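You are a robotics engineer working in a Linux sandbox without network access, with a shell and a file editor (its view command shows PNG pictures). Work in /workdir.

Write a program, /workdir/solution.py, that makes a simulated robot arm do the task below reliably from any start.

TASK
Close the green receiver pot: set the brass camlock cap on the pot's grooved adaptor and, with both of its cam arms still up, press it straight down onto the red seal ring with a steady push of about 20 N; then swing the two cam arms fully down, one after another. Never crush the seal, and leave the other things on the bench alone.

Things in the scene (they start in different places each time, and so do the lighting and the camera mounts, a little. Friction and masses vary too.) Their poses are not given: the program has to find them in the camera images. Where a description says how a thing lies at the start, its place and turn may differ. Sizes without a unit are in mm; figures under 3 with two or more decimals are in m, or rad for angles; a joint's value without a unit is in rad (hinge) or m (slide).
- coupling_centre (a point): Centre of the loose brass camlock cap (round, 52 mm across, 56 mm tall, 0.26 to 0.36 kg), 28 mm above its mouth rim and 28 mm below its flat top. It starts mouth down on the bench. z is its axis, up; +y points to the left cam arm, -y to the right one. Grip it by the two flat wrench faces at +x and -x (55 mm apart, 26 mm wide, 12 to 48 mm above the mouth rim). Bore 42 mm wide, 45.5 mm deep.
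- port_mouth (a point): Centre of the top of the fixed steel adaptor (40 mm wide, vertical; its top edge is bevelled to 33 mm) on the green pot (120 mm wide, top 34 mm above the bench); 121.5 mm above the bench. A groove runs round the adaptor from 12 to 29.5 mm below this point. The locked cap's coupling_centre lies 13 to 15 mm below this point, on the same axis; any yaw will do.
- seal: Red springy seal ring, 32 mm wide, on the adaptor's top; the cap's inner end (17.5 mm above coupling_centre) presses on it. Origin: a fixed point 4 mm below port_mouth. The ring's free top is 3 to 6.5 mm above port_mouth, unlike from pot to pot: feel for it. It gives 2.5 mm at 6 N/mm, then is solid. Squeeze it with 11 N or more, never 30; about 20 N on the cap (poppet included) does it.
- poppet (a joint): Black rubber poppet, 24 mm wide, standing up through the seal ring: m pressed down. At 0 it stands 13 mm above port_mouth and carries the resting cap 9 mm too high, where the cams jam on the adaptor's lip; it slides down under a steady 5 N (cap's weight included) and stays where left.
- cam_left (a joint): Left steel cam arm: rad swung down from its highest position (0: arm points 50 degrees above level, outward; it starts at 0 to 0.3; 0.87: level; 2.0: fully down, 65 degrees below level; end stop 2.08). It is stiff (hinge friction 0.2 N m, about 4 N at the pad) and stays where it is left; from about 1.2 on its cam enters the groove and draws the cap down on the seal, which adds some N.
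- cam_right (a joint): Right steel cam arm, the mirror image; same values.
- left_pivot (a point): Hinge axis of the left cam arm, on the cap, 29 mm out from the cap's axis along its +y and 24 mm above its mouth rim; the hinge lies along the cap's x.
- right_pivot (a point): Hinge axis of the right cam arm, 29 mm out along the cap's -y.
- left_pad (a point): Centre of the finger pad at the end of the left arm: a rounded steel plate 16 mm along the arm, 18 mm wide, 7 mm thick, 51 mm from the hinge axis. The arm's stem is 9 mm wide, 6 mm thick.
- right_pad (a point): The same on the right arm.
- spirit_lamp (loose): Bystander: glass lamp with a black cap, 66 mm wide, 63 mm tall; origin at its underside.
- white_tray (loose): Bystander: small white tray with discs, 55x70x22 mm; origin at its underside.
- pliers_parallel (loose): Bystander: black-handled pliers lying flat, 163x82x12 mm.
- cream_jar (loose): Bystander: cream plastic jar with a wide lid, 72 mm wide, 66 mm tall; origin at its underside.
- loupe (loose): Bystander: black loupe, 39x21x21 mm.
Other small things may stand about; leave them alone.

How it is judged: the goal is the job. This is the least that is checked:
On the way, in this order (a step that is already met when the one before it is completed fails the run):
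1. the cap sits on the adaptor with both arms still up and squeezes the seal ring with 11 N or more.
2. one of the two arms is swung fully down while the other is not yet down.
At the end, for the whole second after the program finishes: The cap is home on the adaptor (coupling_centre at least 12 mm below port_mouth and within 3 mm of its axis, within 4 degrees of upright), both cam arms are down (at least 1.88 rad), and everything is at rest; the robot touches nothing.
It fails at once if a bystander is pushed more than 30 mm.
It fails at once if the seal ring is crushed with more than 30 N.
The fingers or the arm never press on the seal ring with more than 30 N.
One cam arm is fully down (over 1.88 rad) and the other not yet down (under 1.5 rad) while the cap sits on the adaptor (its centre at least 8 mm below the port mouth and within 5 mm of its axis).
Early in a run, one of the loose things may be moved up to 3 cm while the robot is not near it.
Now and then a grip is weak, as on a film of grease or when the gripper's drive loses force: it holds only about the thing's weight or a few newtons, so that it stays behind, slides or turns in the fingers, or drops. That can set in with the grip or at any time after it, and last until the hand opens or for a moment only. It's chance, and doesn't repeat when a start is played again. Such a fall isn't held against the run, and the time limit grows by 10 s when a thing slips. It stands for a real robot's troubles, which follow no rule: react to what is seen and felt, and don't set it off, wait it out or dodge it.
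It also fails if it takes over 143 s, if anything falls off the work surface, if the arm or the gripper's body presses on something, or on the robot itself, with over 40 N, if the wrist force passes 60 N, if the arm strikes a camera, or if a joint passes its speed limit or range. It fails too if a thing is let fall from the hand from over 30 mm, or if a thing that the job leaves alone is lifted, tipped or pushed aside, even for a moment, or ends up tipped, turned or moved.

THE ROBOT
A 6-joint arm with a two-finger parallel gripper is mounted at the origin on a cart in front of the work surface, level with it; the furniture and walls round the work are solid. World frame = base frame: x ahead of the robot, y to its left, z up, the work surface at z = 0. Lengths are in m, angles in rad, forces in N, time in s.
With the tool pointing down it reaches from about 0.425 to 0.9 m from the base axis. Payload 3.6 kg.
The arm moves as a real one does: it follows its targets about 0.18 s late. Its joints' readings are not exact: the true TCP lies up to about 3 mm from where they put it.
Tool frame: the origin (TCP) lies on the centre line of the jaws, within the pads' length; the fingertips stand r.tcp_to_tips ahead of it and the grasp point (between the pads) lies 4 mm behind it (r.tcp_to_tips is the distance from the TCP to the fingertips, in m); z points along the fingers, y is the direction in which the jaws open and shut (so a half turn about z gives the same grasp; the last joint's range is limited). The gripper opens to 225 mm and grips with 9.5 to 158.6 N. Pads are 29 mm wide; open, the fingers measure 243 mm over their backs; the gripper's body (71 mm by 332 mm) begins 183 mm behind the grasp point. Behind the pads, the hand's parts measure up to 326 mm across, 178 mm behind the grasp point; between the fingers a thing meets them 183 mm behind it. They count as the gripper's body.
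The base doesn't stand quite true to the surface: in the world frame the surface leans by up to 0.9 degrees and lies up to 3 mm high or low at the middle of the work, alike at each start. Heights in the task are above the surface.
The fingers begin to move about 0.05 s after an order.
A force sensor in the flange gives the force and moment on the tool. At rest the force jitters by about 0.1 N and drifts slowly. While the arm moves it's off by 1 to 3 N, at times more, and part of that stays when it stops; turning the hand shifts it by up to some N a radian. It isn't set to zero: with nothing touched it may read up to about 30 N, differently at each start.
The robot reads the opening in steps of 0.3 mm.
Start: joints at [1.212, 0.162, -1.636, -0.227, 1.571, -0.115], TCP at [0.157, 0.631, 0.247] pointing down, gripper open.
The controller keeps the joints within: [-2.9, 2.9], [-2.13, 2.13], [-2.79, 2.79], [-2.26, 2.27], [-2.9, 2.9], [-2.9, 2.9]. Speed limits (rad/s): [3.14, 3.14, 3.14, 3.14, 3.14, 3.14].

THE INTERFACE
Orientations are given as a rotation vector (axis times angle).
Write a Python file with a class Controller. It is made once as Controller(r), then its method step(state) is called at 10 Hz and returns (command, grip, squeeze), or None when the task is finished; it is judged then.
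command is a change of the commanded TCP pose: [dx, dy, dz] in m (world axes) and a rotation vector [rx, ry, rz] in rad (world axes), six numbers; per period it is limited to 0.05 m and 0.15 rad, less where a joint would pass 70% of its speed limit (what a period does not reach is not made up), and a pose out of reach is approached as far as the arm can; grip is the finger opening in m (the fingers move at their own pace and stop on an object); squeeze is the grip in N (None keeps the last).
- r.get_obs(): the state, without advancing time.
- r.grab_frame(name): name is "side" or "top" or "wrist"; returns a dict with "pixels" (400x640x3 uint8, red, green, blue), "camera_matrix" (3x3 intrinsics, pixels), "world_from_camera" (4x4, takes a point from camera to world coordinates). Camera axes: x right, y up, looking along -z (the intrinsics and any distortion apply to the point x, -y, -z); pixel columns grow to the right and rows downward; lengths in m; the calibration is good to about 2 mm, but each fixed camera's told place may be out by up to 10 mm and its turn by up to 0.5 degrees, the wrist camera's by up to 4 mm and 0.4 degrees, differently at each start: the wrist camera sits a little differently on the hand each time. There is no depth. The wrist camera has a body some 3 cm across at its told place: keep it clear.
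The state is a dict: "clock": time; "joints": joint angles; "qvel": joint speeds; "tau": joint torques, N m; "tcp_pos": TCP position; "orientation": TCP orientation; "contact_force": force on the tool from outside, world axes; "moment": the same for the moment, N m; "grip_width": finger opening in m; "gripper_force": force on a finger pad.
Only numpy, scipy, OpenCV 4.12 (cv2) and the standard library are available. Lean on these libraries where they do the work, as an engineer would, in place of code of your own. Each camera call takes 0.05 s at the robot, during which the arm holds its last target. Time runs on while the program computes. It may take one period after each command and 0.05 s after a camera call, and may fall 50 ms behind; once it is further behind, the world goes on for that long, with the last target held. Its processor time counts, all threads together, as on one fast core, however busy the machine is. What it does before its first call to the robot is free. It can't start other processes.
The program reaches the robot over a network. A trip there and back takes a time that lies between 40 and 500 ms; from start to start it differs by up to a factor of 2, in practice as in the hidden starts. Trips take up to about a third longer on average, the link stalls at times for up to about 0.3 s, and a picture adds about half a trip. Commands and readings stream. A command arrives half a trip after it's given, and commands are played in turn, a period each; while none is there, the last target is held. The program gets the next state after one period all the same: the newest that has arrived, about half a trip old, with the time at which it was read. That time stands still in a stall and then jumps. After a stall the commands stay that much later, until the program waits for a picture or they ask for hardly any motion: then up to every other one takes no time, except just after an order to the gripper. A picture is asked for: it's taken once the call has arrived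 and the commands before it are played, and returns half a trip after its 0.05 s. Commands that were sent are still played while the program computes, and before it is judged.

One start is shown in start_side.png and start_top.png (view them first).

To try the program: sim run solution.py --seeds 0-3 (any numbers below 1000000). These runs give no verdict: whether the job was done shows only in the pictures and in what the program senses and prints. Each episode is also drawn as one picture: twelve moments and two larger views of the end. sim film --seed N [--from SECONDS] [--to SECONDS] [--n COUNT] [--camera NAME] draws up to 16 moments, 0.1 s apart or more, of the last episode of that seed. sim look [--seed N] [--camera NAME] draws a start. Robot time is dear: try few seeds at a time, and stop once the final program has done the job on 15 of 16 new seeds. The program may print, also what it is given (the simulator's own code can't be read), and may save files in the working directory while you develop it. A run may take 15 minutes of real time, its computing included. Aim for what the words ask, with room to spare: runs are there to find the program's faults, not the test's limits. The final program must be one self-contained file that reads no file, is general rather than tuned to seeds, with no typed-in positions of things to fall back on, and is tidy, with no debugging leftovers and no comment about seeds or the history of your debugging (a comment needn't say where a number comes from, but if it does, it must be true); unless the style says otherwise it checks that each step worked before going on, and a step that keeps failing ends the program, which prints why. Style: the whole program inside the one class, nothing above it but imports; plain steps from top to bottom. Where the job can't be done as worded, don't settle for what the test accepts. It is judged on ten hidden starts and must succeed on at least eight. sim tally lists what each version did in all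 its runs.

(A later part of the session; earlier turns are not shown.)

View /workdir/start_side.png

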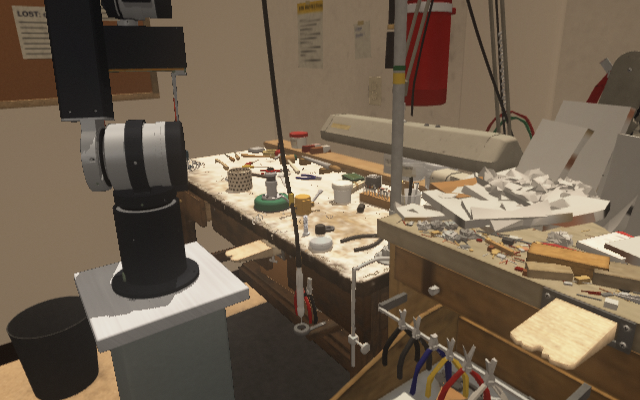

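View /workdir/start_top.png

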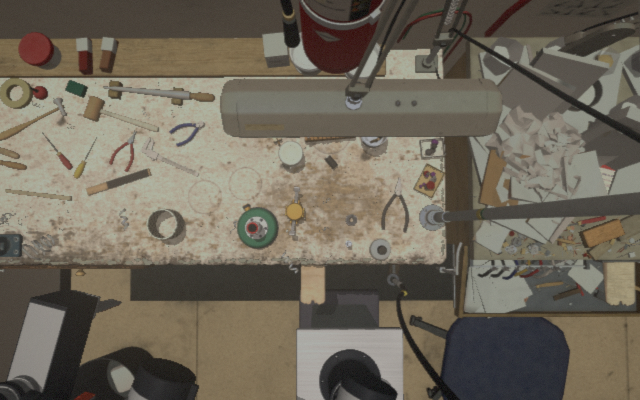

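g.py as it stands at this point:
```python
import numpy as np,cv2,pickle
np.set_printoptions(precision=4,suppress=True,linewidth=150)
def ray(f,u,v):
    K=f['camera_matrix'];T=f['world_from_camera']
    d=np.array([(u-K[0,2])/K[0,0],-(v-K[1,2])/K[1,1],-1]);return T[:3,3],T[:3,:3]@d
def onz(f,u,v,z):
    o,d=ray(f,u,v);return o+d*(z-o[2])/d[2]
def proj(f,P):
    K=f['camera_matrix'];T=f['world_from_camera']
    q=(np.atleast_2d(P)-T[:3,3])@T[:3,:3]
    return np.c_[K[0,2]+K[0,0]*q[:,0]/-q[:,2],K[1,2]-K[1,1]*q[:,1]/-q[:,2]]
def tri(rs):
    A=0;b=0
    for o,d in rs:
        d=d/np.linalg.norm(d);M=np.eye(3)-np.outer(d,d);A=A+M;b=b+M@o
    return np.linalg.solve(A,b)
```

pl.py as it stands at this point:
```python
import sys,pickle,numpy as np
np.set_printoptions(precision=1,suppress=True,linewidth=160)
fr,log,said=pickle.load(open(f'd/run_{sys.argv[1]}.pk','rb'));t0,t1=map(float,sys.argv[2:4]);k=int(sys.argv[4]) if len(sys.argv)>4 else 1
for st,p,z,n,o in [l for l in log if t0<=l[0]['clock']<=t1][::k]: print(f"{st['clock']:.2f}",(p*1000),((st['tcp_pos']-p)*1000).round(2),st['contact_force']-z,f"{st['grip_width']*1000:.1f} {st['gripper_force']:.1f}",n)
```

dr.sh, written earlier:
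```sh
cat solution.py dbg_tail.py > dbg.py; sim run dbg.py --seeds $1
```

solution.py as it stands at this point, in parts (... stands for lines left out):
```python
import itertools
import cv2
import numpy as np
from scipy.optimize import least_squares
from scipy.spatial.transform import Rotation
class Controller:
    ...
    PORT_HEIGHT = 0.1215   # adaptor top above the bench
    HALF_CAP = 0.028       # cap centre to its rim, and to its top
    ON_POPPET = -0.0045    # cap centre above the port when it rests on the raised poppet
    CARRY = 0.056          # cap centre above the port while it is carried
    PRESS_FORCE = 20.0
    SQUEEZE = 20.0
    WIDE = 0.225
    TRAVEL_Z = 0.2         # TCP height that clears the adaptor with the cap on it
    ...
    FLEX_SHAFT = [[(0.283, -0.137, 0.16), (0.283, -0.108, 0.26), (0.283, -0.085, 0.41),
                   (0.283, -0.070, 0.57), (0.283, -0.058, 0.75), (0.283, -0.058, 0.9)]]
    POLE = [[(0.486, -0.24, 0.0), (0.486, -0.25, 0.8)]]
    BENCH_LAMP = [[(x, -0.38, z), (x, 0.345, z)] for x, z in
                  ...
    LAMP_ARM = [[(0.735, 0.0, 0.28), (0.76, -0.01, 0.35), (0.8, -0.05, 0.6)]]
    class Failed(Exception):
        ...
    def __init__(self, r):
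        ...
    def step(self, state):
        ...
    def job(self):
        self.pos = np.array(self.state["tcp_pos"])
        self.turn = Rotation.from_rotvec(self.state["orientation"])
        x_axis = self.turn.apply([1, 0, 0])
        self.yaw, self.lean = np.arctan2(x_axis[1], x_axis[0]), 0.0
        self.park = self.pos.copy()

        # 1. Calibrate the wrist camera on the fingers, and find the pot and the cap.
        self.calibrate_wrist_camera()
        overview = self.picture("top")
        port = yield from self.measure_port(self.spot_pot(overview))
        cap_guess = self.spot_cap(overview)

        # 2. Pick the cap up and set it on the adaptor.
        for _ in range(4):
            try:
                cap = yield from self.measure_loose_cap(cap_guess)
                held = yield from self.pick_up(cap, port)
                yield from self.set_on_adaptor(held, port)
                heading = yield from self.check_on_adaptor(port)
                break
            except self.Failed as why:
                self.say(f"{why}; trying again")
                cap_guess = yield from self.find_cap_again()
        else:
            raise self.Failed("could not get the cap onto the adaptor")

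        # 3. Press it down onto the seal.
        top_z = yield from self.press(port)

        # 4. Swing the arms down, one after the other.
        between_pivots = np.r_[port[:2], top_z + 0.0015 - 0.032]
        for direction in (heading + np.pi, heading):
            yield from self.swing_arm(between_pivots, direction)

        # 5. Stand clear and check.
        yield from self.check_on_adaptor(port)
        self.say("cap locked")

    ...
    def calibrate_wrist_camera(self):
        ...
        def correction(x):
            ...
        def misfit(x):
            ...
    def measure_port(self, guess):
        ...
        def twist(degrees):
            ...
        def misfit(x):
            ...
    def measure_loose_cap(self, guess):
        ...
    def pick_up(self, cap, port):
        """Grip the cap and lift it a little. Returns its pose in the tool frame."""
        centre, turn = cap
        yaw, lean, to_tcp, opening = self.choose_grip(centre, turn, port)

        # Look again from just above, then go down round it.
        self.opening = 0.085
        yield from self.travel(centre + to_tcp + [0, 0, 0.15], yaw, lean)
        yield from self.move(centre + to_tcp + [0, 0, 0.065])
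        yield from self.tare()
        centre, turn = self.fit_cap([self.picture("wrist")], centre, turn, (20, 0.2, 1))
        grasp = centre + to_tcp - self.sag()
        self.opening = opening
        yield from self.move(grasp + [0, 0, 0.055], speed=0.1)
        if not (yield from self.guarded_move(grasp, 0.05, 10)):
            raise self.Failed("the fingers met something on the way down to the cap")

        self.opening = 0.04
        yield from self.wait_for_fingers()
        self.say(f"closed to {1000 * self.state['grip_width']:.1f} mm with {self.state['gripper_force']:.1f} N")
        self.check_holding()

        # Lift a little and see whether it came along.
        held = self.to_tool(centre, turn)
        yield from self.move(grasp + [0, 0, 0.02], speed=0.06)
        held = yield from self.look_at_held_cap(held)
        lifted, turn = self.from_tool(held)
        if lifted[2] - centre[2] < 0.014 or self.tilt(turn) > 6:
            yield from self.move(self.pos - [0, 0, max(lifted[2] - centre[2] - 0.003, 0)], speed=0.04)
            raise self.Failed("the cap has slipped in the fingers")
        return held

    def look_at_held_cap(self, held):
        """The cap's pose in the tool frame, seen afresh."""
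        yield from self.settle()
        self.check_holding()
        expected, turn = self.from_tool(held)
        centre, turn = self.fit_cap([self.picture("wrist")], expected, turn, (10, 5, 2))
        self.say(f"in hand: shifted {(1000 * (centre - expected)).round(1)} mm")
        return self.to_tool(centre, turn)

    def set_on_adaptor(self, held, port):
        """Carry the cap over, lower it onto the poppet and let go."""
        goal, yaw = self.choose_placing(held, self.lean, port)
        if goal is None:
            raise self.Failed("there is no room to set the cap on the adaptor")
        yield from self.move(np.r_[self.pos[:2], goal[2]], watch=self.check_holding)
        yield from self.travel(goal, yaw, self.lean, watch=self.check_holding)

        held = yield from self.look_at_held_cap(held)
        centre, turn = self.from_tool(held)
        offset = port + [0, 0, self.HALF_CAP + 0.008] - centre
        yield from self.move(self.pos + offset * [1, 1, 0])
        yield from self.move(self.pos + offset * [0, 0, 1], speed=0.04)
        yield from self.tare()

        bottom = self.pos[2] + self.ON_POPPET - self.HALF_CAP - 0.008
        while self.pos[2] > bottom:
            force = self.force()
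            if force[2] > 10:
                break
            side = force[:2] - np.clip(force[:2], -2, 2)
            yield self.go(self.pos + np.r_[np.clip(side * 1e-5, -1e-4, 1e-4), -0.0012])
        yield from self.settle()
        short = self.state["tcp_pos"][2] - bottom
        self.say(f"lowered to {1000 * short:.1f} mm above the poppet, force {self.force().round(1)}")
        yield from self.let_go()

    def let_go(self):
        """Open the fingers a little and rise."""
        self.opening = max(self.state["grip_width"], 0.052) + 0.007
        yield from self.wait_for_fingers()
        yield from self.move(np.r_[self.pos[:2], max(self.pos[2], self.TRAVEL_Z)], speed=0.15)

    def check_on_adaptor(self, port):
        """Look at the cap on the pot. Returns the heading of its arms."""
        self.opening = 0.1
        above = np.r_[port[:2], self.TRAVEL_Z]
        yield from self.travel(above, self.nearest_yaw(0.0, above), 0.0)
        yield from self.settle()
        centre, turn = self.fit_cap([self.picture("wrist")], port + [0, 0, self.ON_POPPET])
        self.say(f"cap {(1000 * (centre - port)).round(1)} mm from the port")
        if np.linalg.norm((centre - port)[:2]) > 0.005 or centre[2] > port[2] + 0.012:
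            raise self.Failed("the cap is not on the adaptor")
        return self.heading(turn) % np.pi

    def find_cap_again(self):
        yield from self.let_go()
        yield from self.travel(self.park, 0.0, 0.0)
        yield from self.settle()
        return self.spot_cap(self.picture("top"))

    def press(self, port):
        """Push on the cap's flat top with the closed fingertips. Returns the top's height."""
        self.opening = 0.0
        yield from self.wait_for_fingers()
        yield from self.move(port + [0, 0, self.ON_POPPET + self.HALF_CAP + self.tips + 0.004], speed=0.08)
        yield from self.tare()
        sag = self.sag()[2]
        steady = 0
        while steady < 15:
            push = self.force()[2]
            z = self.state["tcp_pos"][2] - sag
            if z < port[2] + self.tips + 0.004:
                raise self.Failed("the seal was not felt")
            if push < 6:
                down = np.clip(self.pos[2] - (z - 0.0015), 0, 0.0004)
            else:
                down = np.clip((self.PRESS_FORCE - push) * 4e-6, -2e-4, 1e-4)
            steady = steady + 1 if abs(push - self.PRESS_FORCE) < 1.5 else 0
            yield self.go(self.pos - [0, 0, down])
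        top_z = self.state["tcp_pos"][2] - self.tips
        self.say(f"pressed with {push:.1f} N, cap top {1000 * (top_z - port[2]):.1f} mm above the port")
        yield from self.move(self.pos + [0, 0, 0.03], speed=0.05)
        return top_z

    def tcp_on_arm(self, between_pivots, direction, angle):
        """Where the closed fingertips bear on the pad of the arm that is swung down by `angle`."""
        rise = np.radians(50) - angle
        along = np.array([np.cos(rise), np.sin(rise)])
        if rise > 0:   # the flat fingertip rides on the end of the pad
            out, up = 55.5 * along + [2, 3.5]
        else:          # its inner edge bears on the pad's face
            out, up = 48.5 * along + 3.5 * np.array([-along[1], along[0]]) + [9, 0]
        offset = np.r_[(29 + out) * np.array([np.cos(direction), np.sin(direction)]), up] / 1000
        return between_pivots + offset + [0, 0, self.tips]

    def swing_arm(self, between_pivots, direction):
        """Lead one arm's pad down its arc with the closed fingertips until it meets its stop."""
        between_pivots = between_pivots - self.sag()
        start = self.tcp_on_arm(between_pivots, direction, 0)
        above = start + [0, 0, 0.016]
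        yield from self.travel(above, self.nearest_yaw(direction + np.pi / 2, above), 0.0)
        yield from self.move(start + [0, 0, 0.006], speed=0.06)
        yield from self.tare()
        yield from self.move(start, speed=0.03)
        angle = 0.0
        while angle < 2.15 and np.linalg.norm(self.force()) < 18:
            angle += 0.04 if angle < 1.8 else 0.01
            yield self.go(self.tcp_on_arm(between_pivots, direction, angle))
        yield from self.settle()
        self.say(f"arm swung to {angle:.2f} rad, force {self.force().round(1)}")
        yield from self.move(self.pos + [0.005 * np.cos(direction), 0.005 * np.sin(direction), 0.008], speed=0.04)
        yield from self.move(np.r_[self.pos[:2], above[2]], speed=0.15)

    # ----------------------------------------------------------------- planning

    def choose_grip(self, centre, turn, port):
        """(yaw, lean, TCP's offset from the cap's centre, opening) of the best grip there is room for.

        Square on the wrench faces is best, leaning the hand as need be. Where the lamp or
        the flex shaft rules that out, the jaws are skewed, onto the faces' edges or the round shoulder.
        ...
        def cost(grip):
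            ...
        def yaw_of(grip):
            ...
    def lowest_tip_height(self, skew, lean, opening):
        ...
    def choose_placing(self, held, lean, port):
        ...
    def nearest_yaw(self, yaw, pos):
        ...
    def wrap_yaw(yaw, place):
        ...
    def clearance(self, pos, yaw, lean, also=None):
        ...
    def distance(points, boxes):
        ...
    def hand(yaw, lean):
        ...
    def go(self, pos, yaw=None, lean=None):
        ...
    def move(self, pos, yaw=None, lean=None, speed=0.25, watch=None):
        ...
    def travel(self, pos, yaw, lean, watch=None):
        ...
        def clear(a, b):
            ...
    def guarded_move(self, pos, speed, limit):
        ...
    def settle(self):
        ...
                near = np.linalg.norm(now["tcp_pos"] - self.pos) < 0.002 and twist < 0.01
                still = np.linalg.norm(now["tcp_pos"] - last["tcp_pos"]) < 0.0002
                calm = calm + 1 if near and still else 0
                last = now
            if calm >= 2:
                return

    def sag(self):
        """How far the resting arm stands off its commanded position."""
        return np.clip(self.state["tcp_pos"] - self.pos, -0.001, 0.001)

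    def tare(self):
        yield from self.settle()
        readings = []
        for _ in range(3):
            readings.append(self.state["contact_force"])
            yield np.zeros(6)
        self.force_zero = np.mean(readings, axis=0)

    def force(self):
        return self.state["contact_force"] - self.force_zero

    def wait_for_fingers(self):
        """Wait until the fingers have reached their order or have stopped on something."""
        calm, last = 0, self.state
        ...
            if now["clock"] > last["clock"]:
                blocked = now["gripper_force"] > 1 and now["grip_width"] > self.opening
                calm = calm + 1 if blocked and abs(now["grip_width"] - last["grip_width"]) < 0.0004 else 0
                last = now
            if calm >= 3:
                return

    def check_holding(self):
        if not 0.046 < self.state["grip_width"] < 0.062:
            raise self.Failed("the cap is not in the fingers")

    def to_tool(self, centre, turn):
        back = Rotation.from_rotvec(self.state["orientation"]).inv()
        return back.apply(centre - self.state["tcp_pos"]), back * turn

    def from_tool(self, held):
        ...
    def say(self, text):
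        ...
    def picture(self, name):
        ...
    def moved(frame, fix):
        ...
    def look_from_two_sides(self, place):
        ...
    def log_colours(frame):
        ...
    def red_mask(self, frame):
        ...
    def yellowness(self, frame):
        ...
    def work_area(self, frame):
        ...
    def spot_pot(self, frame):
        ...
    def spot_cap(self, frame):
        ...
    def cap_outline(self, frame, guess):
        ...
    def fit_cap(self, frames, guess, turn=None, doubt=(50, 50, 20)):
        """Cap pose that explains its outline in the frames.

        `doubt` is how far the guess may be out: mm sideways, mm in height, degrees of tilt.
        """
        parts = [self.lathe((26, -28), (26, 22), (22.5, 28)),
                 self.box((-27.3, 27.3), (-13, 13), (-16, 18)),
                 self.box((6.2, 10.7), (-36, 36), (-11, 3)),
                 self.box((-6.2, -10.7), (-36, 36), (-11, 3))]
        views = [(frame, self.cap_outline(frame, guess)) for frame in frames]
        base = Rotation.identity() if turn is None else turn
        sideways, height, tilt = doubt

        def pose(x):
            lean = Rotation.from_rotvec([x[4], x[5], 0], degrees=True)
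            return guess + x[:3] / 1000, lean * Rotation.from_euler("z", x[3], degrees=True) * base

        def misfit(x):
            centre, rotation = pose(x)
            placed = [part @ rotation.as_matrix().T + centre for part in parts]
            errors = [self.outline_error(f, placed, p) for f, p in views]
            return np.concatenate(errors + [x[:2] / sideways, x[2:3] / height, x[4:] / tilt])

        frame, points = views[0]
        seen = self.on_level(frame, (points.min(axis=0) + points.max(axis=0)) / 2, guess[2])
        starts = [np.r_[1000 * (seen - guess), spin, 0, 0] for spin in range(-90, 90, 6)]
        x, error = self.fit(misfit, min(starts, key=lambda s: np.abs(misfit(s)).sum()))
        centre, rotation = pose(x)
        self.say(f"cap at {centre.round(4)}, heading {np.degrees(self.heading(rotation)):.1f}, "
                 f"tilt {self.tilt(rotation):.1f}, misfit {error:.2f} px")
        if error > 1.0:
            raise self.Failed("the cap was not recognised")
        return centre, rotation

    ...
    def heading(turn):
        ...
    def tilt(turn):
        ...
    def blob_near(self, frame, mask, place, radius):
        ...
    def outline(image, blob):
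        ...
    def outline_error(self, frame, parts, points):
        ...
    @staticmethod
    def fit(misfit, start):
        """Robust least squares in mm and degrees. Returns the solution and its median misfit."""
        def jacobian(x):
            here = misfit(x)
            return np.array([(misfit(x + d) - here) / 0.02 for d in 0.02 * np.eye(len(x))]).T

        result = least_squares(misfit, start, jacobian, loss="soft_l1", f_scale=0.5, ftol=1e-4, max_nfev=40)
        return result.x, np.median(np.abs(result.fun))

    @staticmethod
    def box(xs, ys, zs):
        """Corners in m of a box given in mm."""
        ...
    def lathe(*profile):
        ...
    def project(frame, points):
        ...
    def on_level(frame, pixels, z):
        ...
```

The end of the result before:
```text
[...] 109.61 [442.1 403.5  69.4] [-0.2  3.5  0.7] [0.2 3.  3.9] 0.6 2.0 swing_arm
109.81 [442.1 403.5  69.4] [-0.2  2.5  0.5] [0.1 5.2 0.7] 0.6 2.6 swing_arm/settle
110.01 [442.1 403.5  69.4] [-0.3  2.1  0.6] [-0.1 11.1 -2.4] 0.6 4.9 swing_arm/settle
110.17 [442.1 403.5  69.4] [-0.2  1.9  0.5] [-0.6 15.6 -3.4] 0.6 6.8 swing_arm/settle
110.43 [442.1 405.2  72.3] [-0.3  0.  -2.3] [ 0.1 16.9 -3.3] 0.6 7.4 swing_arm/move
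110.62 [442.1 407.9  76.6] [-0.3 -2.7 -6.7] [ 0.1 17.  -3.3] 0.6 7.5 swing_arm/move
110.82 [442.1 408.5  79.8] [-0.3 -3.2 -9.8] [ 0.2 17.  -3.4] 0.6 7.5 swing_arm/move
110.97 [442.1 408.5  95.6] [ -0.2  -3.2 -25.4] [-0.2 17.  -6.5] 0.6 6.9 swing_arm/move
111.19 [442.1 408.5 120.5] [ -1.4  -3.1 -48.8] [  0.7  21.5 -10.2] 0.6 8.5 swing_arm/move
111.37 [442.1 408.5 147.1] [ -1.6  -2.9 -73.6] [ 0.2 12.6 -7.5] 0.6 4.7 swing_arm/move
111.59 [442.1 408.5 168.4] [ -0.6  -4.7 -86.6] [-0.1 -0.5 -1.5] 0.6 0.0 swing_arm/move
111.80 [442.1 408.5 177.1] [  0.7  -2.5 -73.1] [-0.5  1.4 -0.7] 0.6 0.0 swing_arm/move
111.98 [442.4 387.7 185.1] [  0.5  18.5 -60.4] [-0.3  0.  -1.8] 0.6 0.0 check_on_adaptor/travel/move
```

```bash
cd /workdir; cat > a8.py <<'E'
from g import *
import sys
from scipy.spatial.transform import Rotation as R
from solution import Controller
class Rr: tcp_to_tips=.008
c=Controller(Rr());fr,log,said=pickle.load(open('d/run_6.846.pk','rb'))
F=fr[4:];G=[[.501,.096,.028]]*3+[[.502,.096,.048],[.4427,.35,.178],[.442,.35,.113],[.442,.35,.108]];H=[24,24,24,24,0,0,0]
V=[(f,c.cap_outline(f,np.array(g))) for f,g in zip(F,G)]
def parts(g): return [c.lathe((g[0],-28),(g[1],g[2]),(g[3],28)),c.box((-g[4],g[4]),(-g[10],g[10]),(-16,g[5])),c.box((g[6],g[7]),(-g[8],g[8]),(g[11],g[9])),c.box((-g[6],-g[7]),(-g[8],g[8]),(g[11],g[9]))]
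def poses(x):
    o=[]
    for i in range(7):
        p=x[4*max(i-2,0):][:4];d=np.array(G[i])+p[:3]/1000
        if i==3: d[2]=G[0][2]+x[2]/1000+.0198
        if i==4: d[2]=G[0][2]+x[2]/1000+F[4]['st']['tcp_pos'][2]-F[3]['st']['tcp_pos'][2]+.0198
        if i==6: d[2]=.1085
        o.append((d,R.from_euler('x',.7,degrees=True)*R.from_euler('z',H[i]+p[3],degrees=True)))
    return o
def res(x): return np.concatenate([c.outline_error(f,[Q.apply(q)+d for q in parts(x[20:])],p) for (f,p),(d,Q) in zip(V,poses(x))]+[x[:20]*.001])
x,e=c.fit(res,np.r_[np.zeros(20),26,26,22,22.5,27.3,18,6.2,10.7,36,3,13,-11]);print(x[:20].reshape(5,4),x[20:],e)
im=[]
for (f,p),(d,Q) in list(zip(V,poses(x)))[1:]:
    u,v=p.mean(0).astype(int)-65;a=cv2.resize(f['pixels'][v:v+130,u:u+130,::-1],None,fx=5,fy=5,interpolation=cv2.INTER_CUBIC)
    for P in parts(x[20:]): cv2.polylines(a,[cv2.convexHull(((proj(f,Q.apply(P)+d)-(u,v)+.5)*5).astype('i4'))],1,(255,0,0))
    for q in p: cv2.circle(a,((q-(u,v)+.5)*5).astype(int),1,(0,0,255),-1)
    im.append(a)
cv2.imwrite('m.png',np.vstack([np.hstack(im[:3]),np.hstack(im[3:])]))
E
python3 a8.py
```

View /workdir/m.png

```text
[[ 0.2797 -0.3255  1.3695 -0.2193]
 [-0.3305 -0.1802 -0.     -0.3704]
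 [-0.2299  0.3161  0.      0.5391]
 [ 0.6713  0.3227  4.9275  0.1999]
 [ 0.3595 -1.2834 -0.      0.256 ]] [26.1793 25.5078 19.8552 22.2324 27.3614 15.9459  6.0154 10.9337 36.0397  0.9747 12.4906 -5.3262] 0.3637333138080123
```

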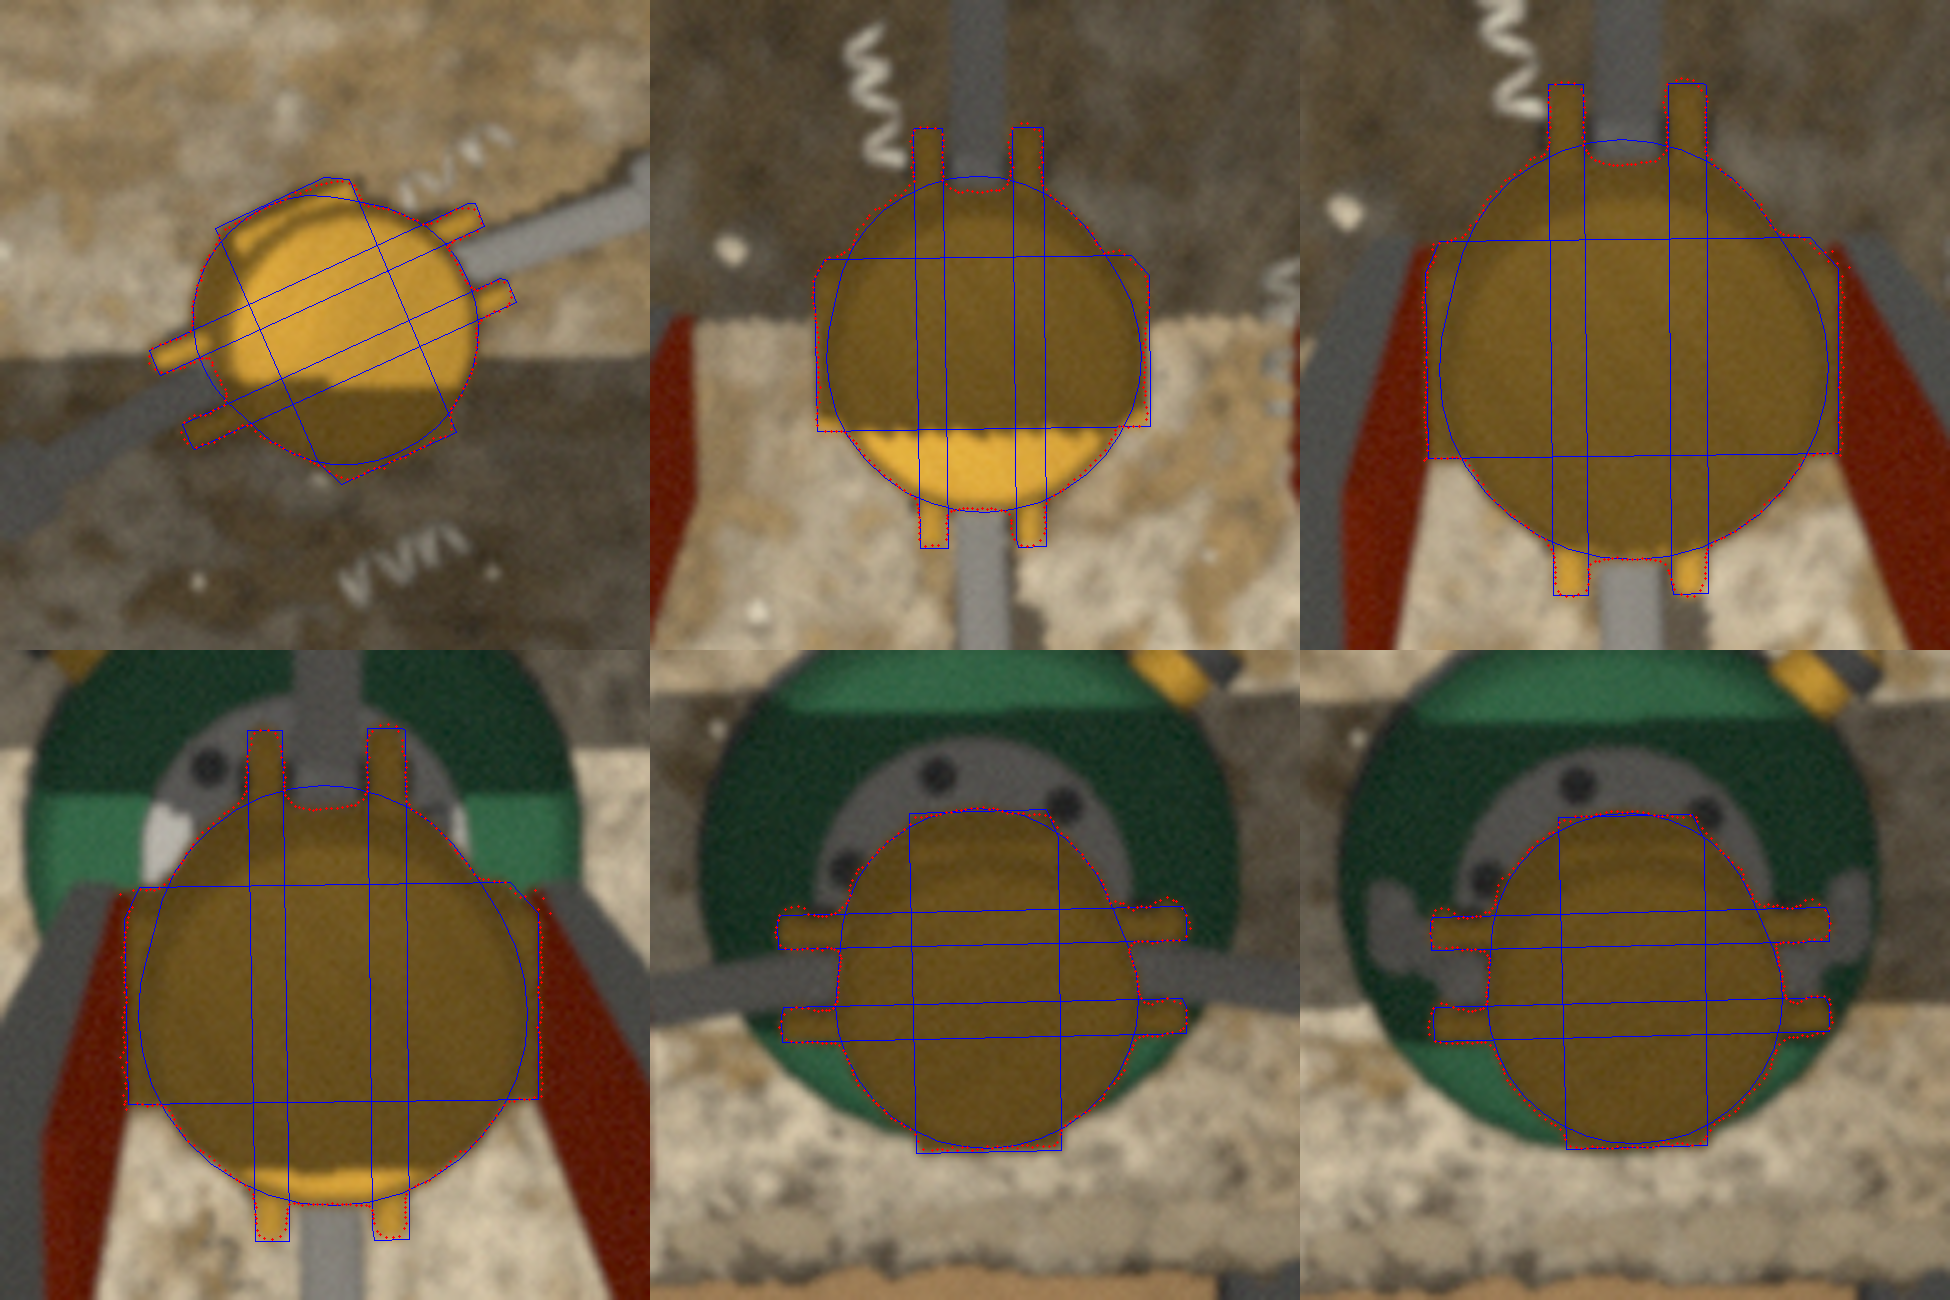

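```bash
cd /workdir; python3 - <<'E'
s=open('a8.py').read()
s=s.replace("        if i==3","        if i<3: d[2]=.0277\n        if i==5: d[2]=.1156\n        if i==3").replace("G[0][2]+x[2]/1000+",".0277+").replace("d[2]=.1085","d[2]=.1102")
s=s.replace("c.lathe((g[0],-28),(g[1],g[2]),(g[3],28))","c.lathe((g[0],-28),(g[1],g[2]),(g[3],28))").replace("[x[:20]*.001]","[x[:20]*.001,(x[20:]-x0[20:])*.3]").replace("x,e=c.fit(res,np.r_[np.zeros(20),26,26,22,22.5,27.3,18,6.2,10.7,36,3,13,-11])","x0=np.r_[np.zeros(20),26,26,22,22.5,27.3,18,6.2,10.7,36,3,13,-8];x,e=c.fit(res,x0)")
s+='''
g=x[20:]
for (f,p),(d,Q) in zip(V,poses(x)):
    y,e=c.fit(lambda y:np.r_[c.outline_error(f,[(R.from_rotvec(y[3:],degrees=True)*Q).apply(q)+d+y[:3]/1000 for q in parts(g)],p),y[2]/5,y[3:5]/2],np.zeros(6));print(y,e)
'''
open('a8.py','w').write(s)
E
python3 a8.py; python3 pl.py 6.846 83.5 85.2
```

```text
[[ 0.267  -0.3671  0.     -0.2426]
 [-0.323  -0.1772  0.     -0.3738]
 [-0.2271  0.3114  0.      0.5278]
 [ 0.5155  0.3346 -0.      0.2108]
 [ 1.0744 -1.1819 -0.      0.245 ]] [26.0396 25.3926 22.1094 22.5    27.3159 17.6586  6.0228 10.9228 35.992   2.662  12.4448 -3.8479] 0.3583541152016778
[-0.6368 -1.906  -3.7418 -1.5225 -1.3255  0.2209] 0.4059212687504896
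[-0.4397 -0.4088 -2.8182 -0.0382  0.0311 -0.1315] 0.23925224710001203
[ 0.1315  0.5107 -3.2956 -0.3193 -0.5712 -0.0197] 0.2569523598370438
[ 0.3314 -0.3647  2.4041  1.252  -0.2799 -0.1121] 0.3216022528756639
[ 0.1582 -0.3879  2.4882  1.7501 -0.6856 -0.1347] 0.3432428998323189
[ 0.2838  0.0487  1.2594  0.2182  0.3041 -0.0504] 0.3014740090569319
[ 0.3683  0.0443  1.6518  0.2398  0.0931 -0.0382] 0.3519756723888463
83.50 [442.7 349.5 146.7] [ 0.8  0.7 -2.2] [ 5.6  3.1 19.1] 0.6 9.6 press
83.63 [442.7 349.5 146.7] [ 0.8  0.8 -2.2] [ 5.9  3.  19. ] 0.6 9.6 press
83.71 [442.7 349.5 146.7] [ 0.8  0.8 -2.2] [ 5.7  2.9 19.1] 0.6 9.6 press
83.81 [442.7 349.5 147.4] [ 0.8  0.8 -2.9] [ 5.7  2.8 19.1] 0.6 9.6 press/move
83.92 [442.7 349.5 149.3] [ 0.8  0.8 -4.8] [ 5.6  2.9 19. ] 0.6 9.6 press/move
84.03 [442.7 349.5 152.2] [ 0.8  0.8 -7.7] [ 5.8  2.8 18.9] 0.6 9.6 press/move
84.12 [442.7 349.5 155.7] [  0.8   0.8 -11.2] [ 5.7  3.  19. ] 0.6 9.6 press/move
84.22 [442.7 349.5 159.7] [  0.8   0.8 -15.2] [ 5.8  2.9 19.1] 0.6 9.6 press/move
84.28 [442.7 349.5 163.8] [  0.8   0.8 -19.2] [ 5.8  2.8 19. ] 0.6 9.6 press/move
84.38 [442.7 349.5 167.7] [  0.8   0.8 -23.2] [ 5.8  2.9 19.1] 0.6 9.6 press/move
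84.53 [442.7 349.5 171.2] [  0.3   0.5 -26.7] [ 5.4  3.5 16.5] 0.6 8.5 press/move
84.61 [442.7 349.5 174.1] [ -0.5  -0.1 -29.3] [7.5 1.9 8.4] 0.6 4.5 press/move
84.69 [442.7 349.5 176. ] [ -1.3  -0.5 -30.1] [3.5 2.6 2.9] 0.6 1.9 press/move
84.79 [442.7 349.5 176.7] [ -3.   -1.4 -29. ] [-0.4 -0.1 -2.4] 0.6 0.0 press/move
84.92 [442.8 342.7 176.8] [ -2.1   6.  -21.8] [ 0.5 -0.1 -0.1] 0.6 0.0 swing_arm/travel/move
85.03 [443.1 326.4 176.8] [ -1.2  22.9 -15.2] [-0.2 -0.1 -0.2] 0.6 0.0 swing_arm/travel/move
85.12 [443.4 306.9 176.9] [ -1.1  42.7 -10.6] [-0.6  0.5 -0.2] 0.6 0.0 swing_arm/travel/move
```

```bash
cd /workdir; cat > edit3.py <<'E'
s=open('solution.py').read()
def between(a,b,new):
    global s
    i=s.index(a);j=s.index(b,i);s=s[:i]+new+s[j:]
def rep(a,b):
    global s
    assert a in s,a
    s=s.replace(a,b)
between('        parts = [self.lathe((26','        views = [(frame, self.cap_outline','''        parts = [self.lathe((26, -28), (25.5, 22), (22.5, 28)),
                 self.box((-27.3, 27.3), (-12.5, 12.5), (-16, 18)),
                 self.box((6, 10.9), (-36, 36), (-5, 3)),
                 self.box((-6, -10.9), (-36, 36), (-5, 3))]
''')
rep('''errors = [self.outline_error(f, placed, p) for f, p in views]
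            return np.concatenate(errors + [x[:2] / sideways, x[2:3] / height, x[4:] / tilt])''','''errors = [self.outline_error(f, placed, p) - x[6] for f, p in views]
            return np.concatenate(errors + [x[:2] / sideways, x[2:3] / height, x[4:6] / tilt, x[6:] / swell])''')
rep("spin, 0, 0] for spin","spin, 0, 0, 0] for spin")
rep("        sideways, height, tilt = doubt\n","        sideways, height, tilt = doubt\n        swell = 1 if len(frames) > 1 or height < 1 else 0.001   # px; left free if the distance is known otherwise\n")
rep('''result = least_squares(misfit, start, jacobian, loss="soft_l1"''','''result = least_squares(misfit, start, jacobian, loss="soft_l1"''')
rep("(20, 0.2, 1))","(20, 0.01, 0.3))")
between('    def look_at_held_cap','    def check_on_adaptor','''    def look_at_held_cap(self, held):
        """The cap's pose in the tool frame, seen afresh."""
        yield from self.settle()
        self.check_holding()
        expected, turn = self.from_tool(held)
        frames = [self.picture("wrist")]
        centre, seen_turn = self.fit_cap(frames, expected, turn, (10, 10, 2))
        if abs(centre[2] - expected[2]) < 0.005:   # within what one picture can tell: keep the known height
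            centre, seen_turn = self.fit_cap(frames, expected, turn, (10, 0.01, 2))
        self.say(f"in hand: shifted {(1000 * (centre - expected)).round(1)} mm")
        return self.to_tool(centre, seen_turn)

    def set_on_adaptor(self, held, port):
        """Carry the cap over, lower it onto the poppet and let go."""
        goal, yaw = self.choose_placing(held, self.lean, port)
        if goal is None:
            raise self.Failed("there is no room to set the cap on the adaptor")
        yield from self.move(np.r_[self.pos[:2], goal[2]], watch=self.check_holding)
        yield from self.travel(goal, yaw, self.lean, watch=self.check_holding)

        for _ in range(3):
            held = yield from self.look_at_held_cap(held)
            centre, turn = self.from_tool(held)
            axis = Rotation.from_euler("z", -self.yaw).apply(turn.apply([0, 0, 1]))
            tipped = np.arctan2(axis[0], axis[2])
            if abs(tipped) > np.radians(4):   # it has turned in the fingers: lean the hand to right it
                lean = self.lean + tipped
                yield from self.travel(port + [0, 0, self.CARRY] - self.hand(self.yaw, lean).apply(held[0]),
                                       self.yaw, lean, watch=self.check_holding)
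                continue
            above = self.pos + (port - centre) * [1, 1, 0]
            bottom = self.pos[2] + port[2] + self.ON_POPPET + 0.001 - centre[2]
            yield from self.move(above)
            yield from self.move(np.r_[above[:2], bottom + 0.042], speed=0.04, watch=self.check_holding)
            if (yield from self.lower_onto_poppet(bottom)):
                yield from self.let_go()
                return
            yield from self.move(above, speed=0.05)
        raise self.Failed("the cap would not go onto the adaptor")

    def lower_onto_poppet(self, bottom):
        """Lower the held cap, yielding to side forces. False if it sticks well above `bottom`."""
        yield from self.tare()
        while self.pos[2] > bottom + 1e-6 and self.force()[2] < 9:
            self.check_holding()
            force = self.force()
            aside = np.clip((force[:2] - np.clip(force[:2], -2, 2)) * 2e-5, -2e-4, 2e-4)
            z = self.next_height(lead=0.006 if force[2] < 3.5 else 0.0015, step=0.0015)
            yield self.go(np.r_[self.pos[:2] + aside, max(z, bottom)])
        yield from self.settle()
        short = self.pos[2] - bottom
        self.say(f"lowered to {1000 * short:.1f} mm above the poppet, force {self.force().round(1)} N")
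        return short < 0.012

    def let_go(self):
        """Open the fingers a little and rise."""
        self.opening = 0.068 if self.state["grip_width"] > 0.054 else 0.059
        yield from self.wait_for_fingers()
        yield from self.move(self.pos + [0, 0, 0.02], speed=0.05)
        self.opening = 0.075
        yield from self.move(np.r_[self.pos[:2], max(self.pos[2], self.TRAVEL_Z)], speed=0.15)

''')
between('    def find_cap_again','    def tcp_on_arm','''    def find_cap_again(self):
        """Put the cap back if it is still held, stand aside and look for it from above."""
        if self.holding() and self.pos[2] > self.picked_at[0][2] + 0.025:
            pos, yaw, lean = self.picked_at
            yield from self.move(np.r_[self.pos[:2], max(self.pos[2], pos[2] + 0.15)], speed=0.1)
            yield from self.travel(pos + [0, 0, 0.15], yaw, lean)
            yield from self.move(pos + [0, 0, 0.03])
            yield from self.tare()
            yield from self.guarded_move(pos, 0.02, 8)
        yield from self.let_go()
        yield from self.travel(self.park, 0.0, 0.0)
        yield from self.settle()
        return self.spot_cap(self.picture("top"))

    def press(self, port):
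        """Push on the cap's flat top with the closed fingertips. Returns the top's height.

        The joints stick at a crawl and the force is read late, so the push is built up in
        separate short steps, each one measured before the next.
        """
        self.opening = 0.0
        yield from self.wait_for_fingers()
        yield from self.move(port + [0, 0, self.ON_POPPET + self.HALF_CAP + self.tips + 0.005], speed=0.08)
        yield from self.tare()

        # Push the poppet down until the seal is felt.
        while self.force()[2] < 5:
            if self.pos[2] - self.tips < port[2] + 0.004:
                raise self.Failed("the seal was not felt")
            yield self.go(np.r_[self.pos[:2], self.next_height(lead=0.0015, step=0.0005)])

        # The ring gives 6 N/mm up to a push of about 17 N; beyond that only the arm gives.
        for _ in range(12):
            yield from self.wait(1.2)
            push = self.force()[2]
            self.say(f"push {self.force().round(1)}")
            if push > self.PRESS_FORCE - 1.5:
                break
            yield self.go(self.pos - [0, 0, max((17 - push) / 5000, 0.0002)])
        else:
            raise self.Failed("the push would not build up")
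        yield from self.wait(1.0)

        push, top_z = self.force()[2], self.state["tcp_pos"][2] - self.tips
        self.say(f"pressed with {push:.1f} N, cap top {1000 * (top_z - port[2]):.1f} mm above the port")
        yield from self.move(self.pos + [0, 0, 0.03], speed=0.06)
        if top_z > port[2] + 0.0195:
            raise self.Failed("the cap has stuck above the seal")
        return top_z

''')
between('        angle = 0.0\n        while angle','    # ----------------------------------------------------------------- planning','''        for angle in np.r_[np.arange(0.045, 1.9, 0.045), np.arange(1.91, 2.125, 0.02)]:
            if np.linalg.norm(self.force()) > 22:
                break
            yield self.go(self.tcp_on_arm(between_pivots, direction, angle))
        yield from self.settle()

        # The arm is down if it pushes back on the fingers where only a lowered arm lets them go.
        outward = np.array([np.cos(direction), np.sin(direction), 0])
        angles = np.arange(0, 2.3, 0.01)
        reached = min(angles, key=lambda a: np.linalg.norm(
            self.tcp_on_arm(between_pivots, direction, a) - self.state["tcp_pos"]))
        push = self.force() @ outward
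        self.say(f"arm swung to {reached:.2f} rad, pushing back with {push:.1f} N")
        yield from self.move(self.pos + 0.006 * outward + [0, 0, 0.004], speed=0.04)
        yield from self.move(np.r_[self.pos[:2], above[2]], speed=0.2)
        return reached > 2.0 and push > 2

''')
rep('''            yield from self.swing_arm(between_pivots, direction)
''','''            for _ in range(2):
                if (yield from self.swing_arm(between_pivots, direction)):
                    break
                turned = (yield from self.check_on_adaptor(port)) - direction
                direction += (turned + np.pi / 2) % np.pi - np.pi / 2
            else:
                raise self.Failed("a cam arm would not go down")
''')
between('    def sag(self)','    def force(self)','''    def wait(self, seconds):
        for _ in range(round(10 * seconds)):
            yield np.zeros(6)

    def tare(self):
        """At rest: zero the force, and note how far the arm stands off its commanded position."""
        yield from self.settle()
        readings = []
        for _ in range(3):
            readings.append(self.state["contact_force"])
            yield np.zeros(6)
        self.force_zero = np.mean(readings, axis=0)
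        self.sag = np.clip(self.state["tcp_pos"] - self.pos, -0.001, 0.001)

    def next_height(self, lead, step):
        """Next commanded height of a descent that stays within `lead` of the readings, however late they are."""
        limit = self.state["tcp_pos"][2] - self.sag[2] - lead
        return np.clip(limit, self.pos[2] - step, self.pos[2] - 1e-5)

''')
s=s.replace("self.sag()","self.sag")
rep('''    def check_holding(self):
        if not 0.046 < self.state["grip_width"] < 0.062:
''','''    def holding(self):
        return self.opening < 0.046 < self.state["grip_width"] < 0.066

    def check_holding(self):
        if not self.holding():
''')
rep("        self.opening = 0.04\n","        self.opening, self.picked_at = 0.04, (grasp, yaw, lean)\n")
open('solution.py','w').write(s)
E
python3 edit3.py; bash dr.sh 30; bash dr.sh 33
```

```text
seed 30: ran (89.73 s, 0.07 s of it while the program computed)
  peaks (forces smoothed over 0.04 s; joint_speed as a share of its limit): {'wrist_N': 58.8, 'joint_speed': 0.23}
  printed:
       0.0 s  camera correction [-1.14  3.72  0.8  -0.23 -0.14 -0.19], misfit 0.20 px
       8.1 s  port at [0.429  0.2781 0.1236], ring radius 15.0 mm, twist 0.64, misfit 0.23 px
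      13.9 s  cap at [0.5863 0.2031 0.0294], heading 72.4, tilt 0.7, misfit 0.25 px
      13.9 s  grip: 90 deg off the wrench faces, lean 0 deg, tips 15 mm above the centre
      18.0 s  cap at [0.5866 0.2032 0.0294], heading 72.4, tilt 0.8, misfit 0.28 px
      23.2 s  closed to 51.2 mm with 20.0 N
      25.0 s  cap at [0.5865 0.2035 0.0483], heading 72.7, tilt 1.1, misfit 0.35 px
      25.0 s  cap at [0.5866 0.2035 0.0492], heading 72.6, tilt 0.7, misfit 0.38 px
      25.0 s  in hand: shifted [0.2 0.3 0. ] mm
      29.3 s  cap at [0.4289 0.2784 0.1786], heading 90.4, tilt 1.2, misfit 0.51 px
      29.3 s  cap at [0.4292 0.2784 0.1801], heading 90.1, tilt 1.0, misfit 0.50 px
      29.3 s  in hand: shifted [ 0. -0.  0.] mm
      39.7 s  lowered to 0.0 mm above the poppet, force [0.1 0.3 0.1] N
      43.1 s  cap at [0.4283 0.2781 0.1159], heading 89.8, tilt 1.5, misfit 0.36 px
      43.1 s  cap [-0.7  0.  -7.7] mm from the port
      57.5 s  push [-3.7  0.   9.1]
      58.7 s  push [-6.  -2.2 15.6]
      60.0 s  push [-3.1 -0.7  9.9]
      61.3 s  push [-27.  -12.3  50. ]
      62.4 s  pressed with 50.3 N, cap top 13.5 mm above the port
      73.0 s  arm swung to 2.11 rad, pushing back with 3.3 N
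      84.2 s  arm swung to 2.10 rad, pushing back with 5.2 N
      87.2 s  cap at [0.429  0.2783 0.1095], heading 89.4, tilt 1.8, misfit 0.32 px
      87.2 s  cap [  0.    0.2 -14.1] mm from the port
      87.2 s  cap locked
    dump 3.007
seed 30 drawn, picture: /workdir/pics/film_8_30.png
1 run
seed 33: ran (82.98 s, 0.28 s of it while the program computed)
  peaks (forces smoothed over 0.04 s; joint_speed as a share of its limit): {'wrist_N': 25.06, 'joint_speed': 0.38}
  printed:
       0.0 s  camera correction [-0.58 -2.16 -1.77 -0.02  0.04  0.13], misfit 0.19 px
       6.8 s  port at [0.4972 0.3087 0.1247], ring radius 15.2 mm, twist 0.58, misfit 0.14 px
      11.2 s  cap at [0.5933 0.0134 0.0245], heading 90.0, tilt 5.5, misfit 0.38 px
      11.2 s  grip: 40 deg off the wrench faces, lean 30 deg, tips -2 mm above the centre
      15.9 s  cap at [0.5949 0.0137 0.0245], heading 89.6, tilt 1.2, misfit 0.30 px
      20.2 s  closed to 57.6 mm with 18.7 N
      22.2 s  cap at [0.5949 0.0132 0.0431], heading 90.1, tilt 1.3, misfit 0.49 px
      22.2 s  cap at [0.5947 0.0135 0.0444], heading 90.1, tilt 1.7, misfit 0.48 px
      22.2 s  in hand: shifted [-0.1 -0.2  0. ] mm
      26.6 s  cap at [0.4973 0.3088 0.1807], heading 89.9, tilt 1.0, misfit 0.39 px
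      26.6 s  cap at [0.4972 0.309  0.1812], heading 90.0, tilt 1.4, misfit 0.38 px
      26.6 s  in hand: shifted [-0.1  0.1  0. ] mm
      34.7 s  lowered to 0.0 mm above the poppet, force [ 1.6 -2.5  0.8] N
      39.6 s  cap at [0.496  0.3097 0.1153], heading 89.5, tilt 0.8, misfit 0.34 px
      39.6 s  cap [-1.2  1.  -9.4] mm from the port
      50.8 s  push [ 0.8 -5.   8.9]
      52.1 s  push [-2.9 -5.3 14.4]
      53.4 s  push [-3.  -5.6 14.8]
      54.7 s  push [-4.6 -7.7 17. ]
      56.0 s  push [-5.6 -8.8 22. ]
      57.0 s  pressed with 21.8 N, cap top 13.1 mm above the port
      67.4 s  arm swung to 2.11 rad, pushing back with 5.5 N
      78.0 s  arm swung to 2.10 rad, pushing back with 7.2 N
      80.9 s  cap at [0.497  0.309  0.1085], heading 93.3, tilt 0.9, misfit 0.29 px
      80.9 s  cap [ -0.2   0.4 -16.2] mm from the port
      80.9 s  cap locked
    dump 0.826
seed 33 drawn, picture: /workdir/pics/film_9_33.png
1 run
```

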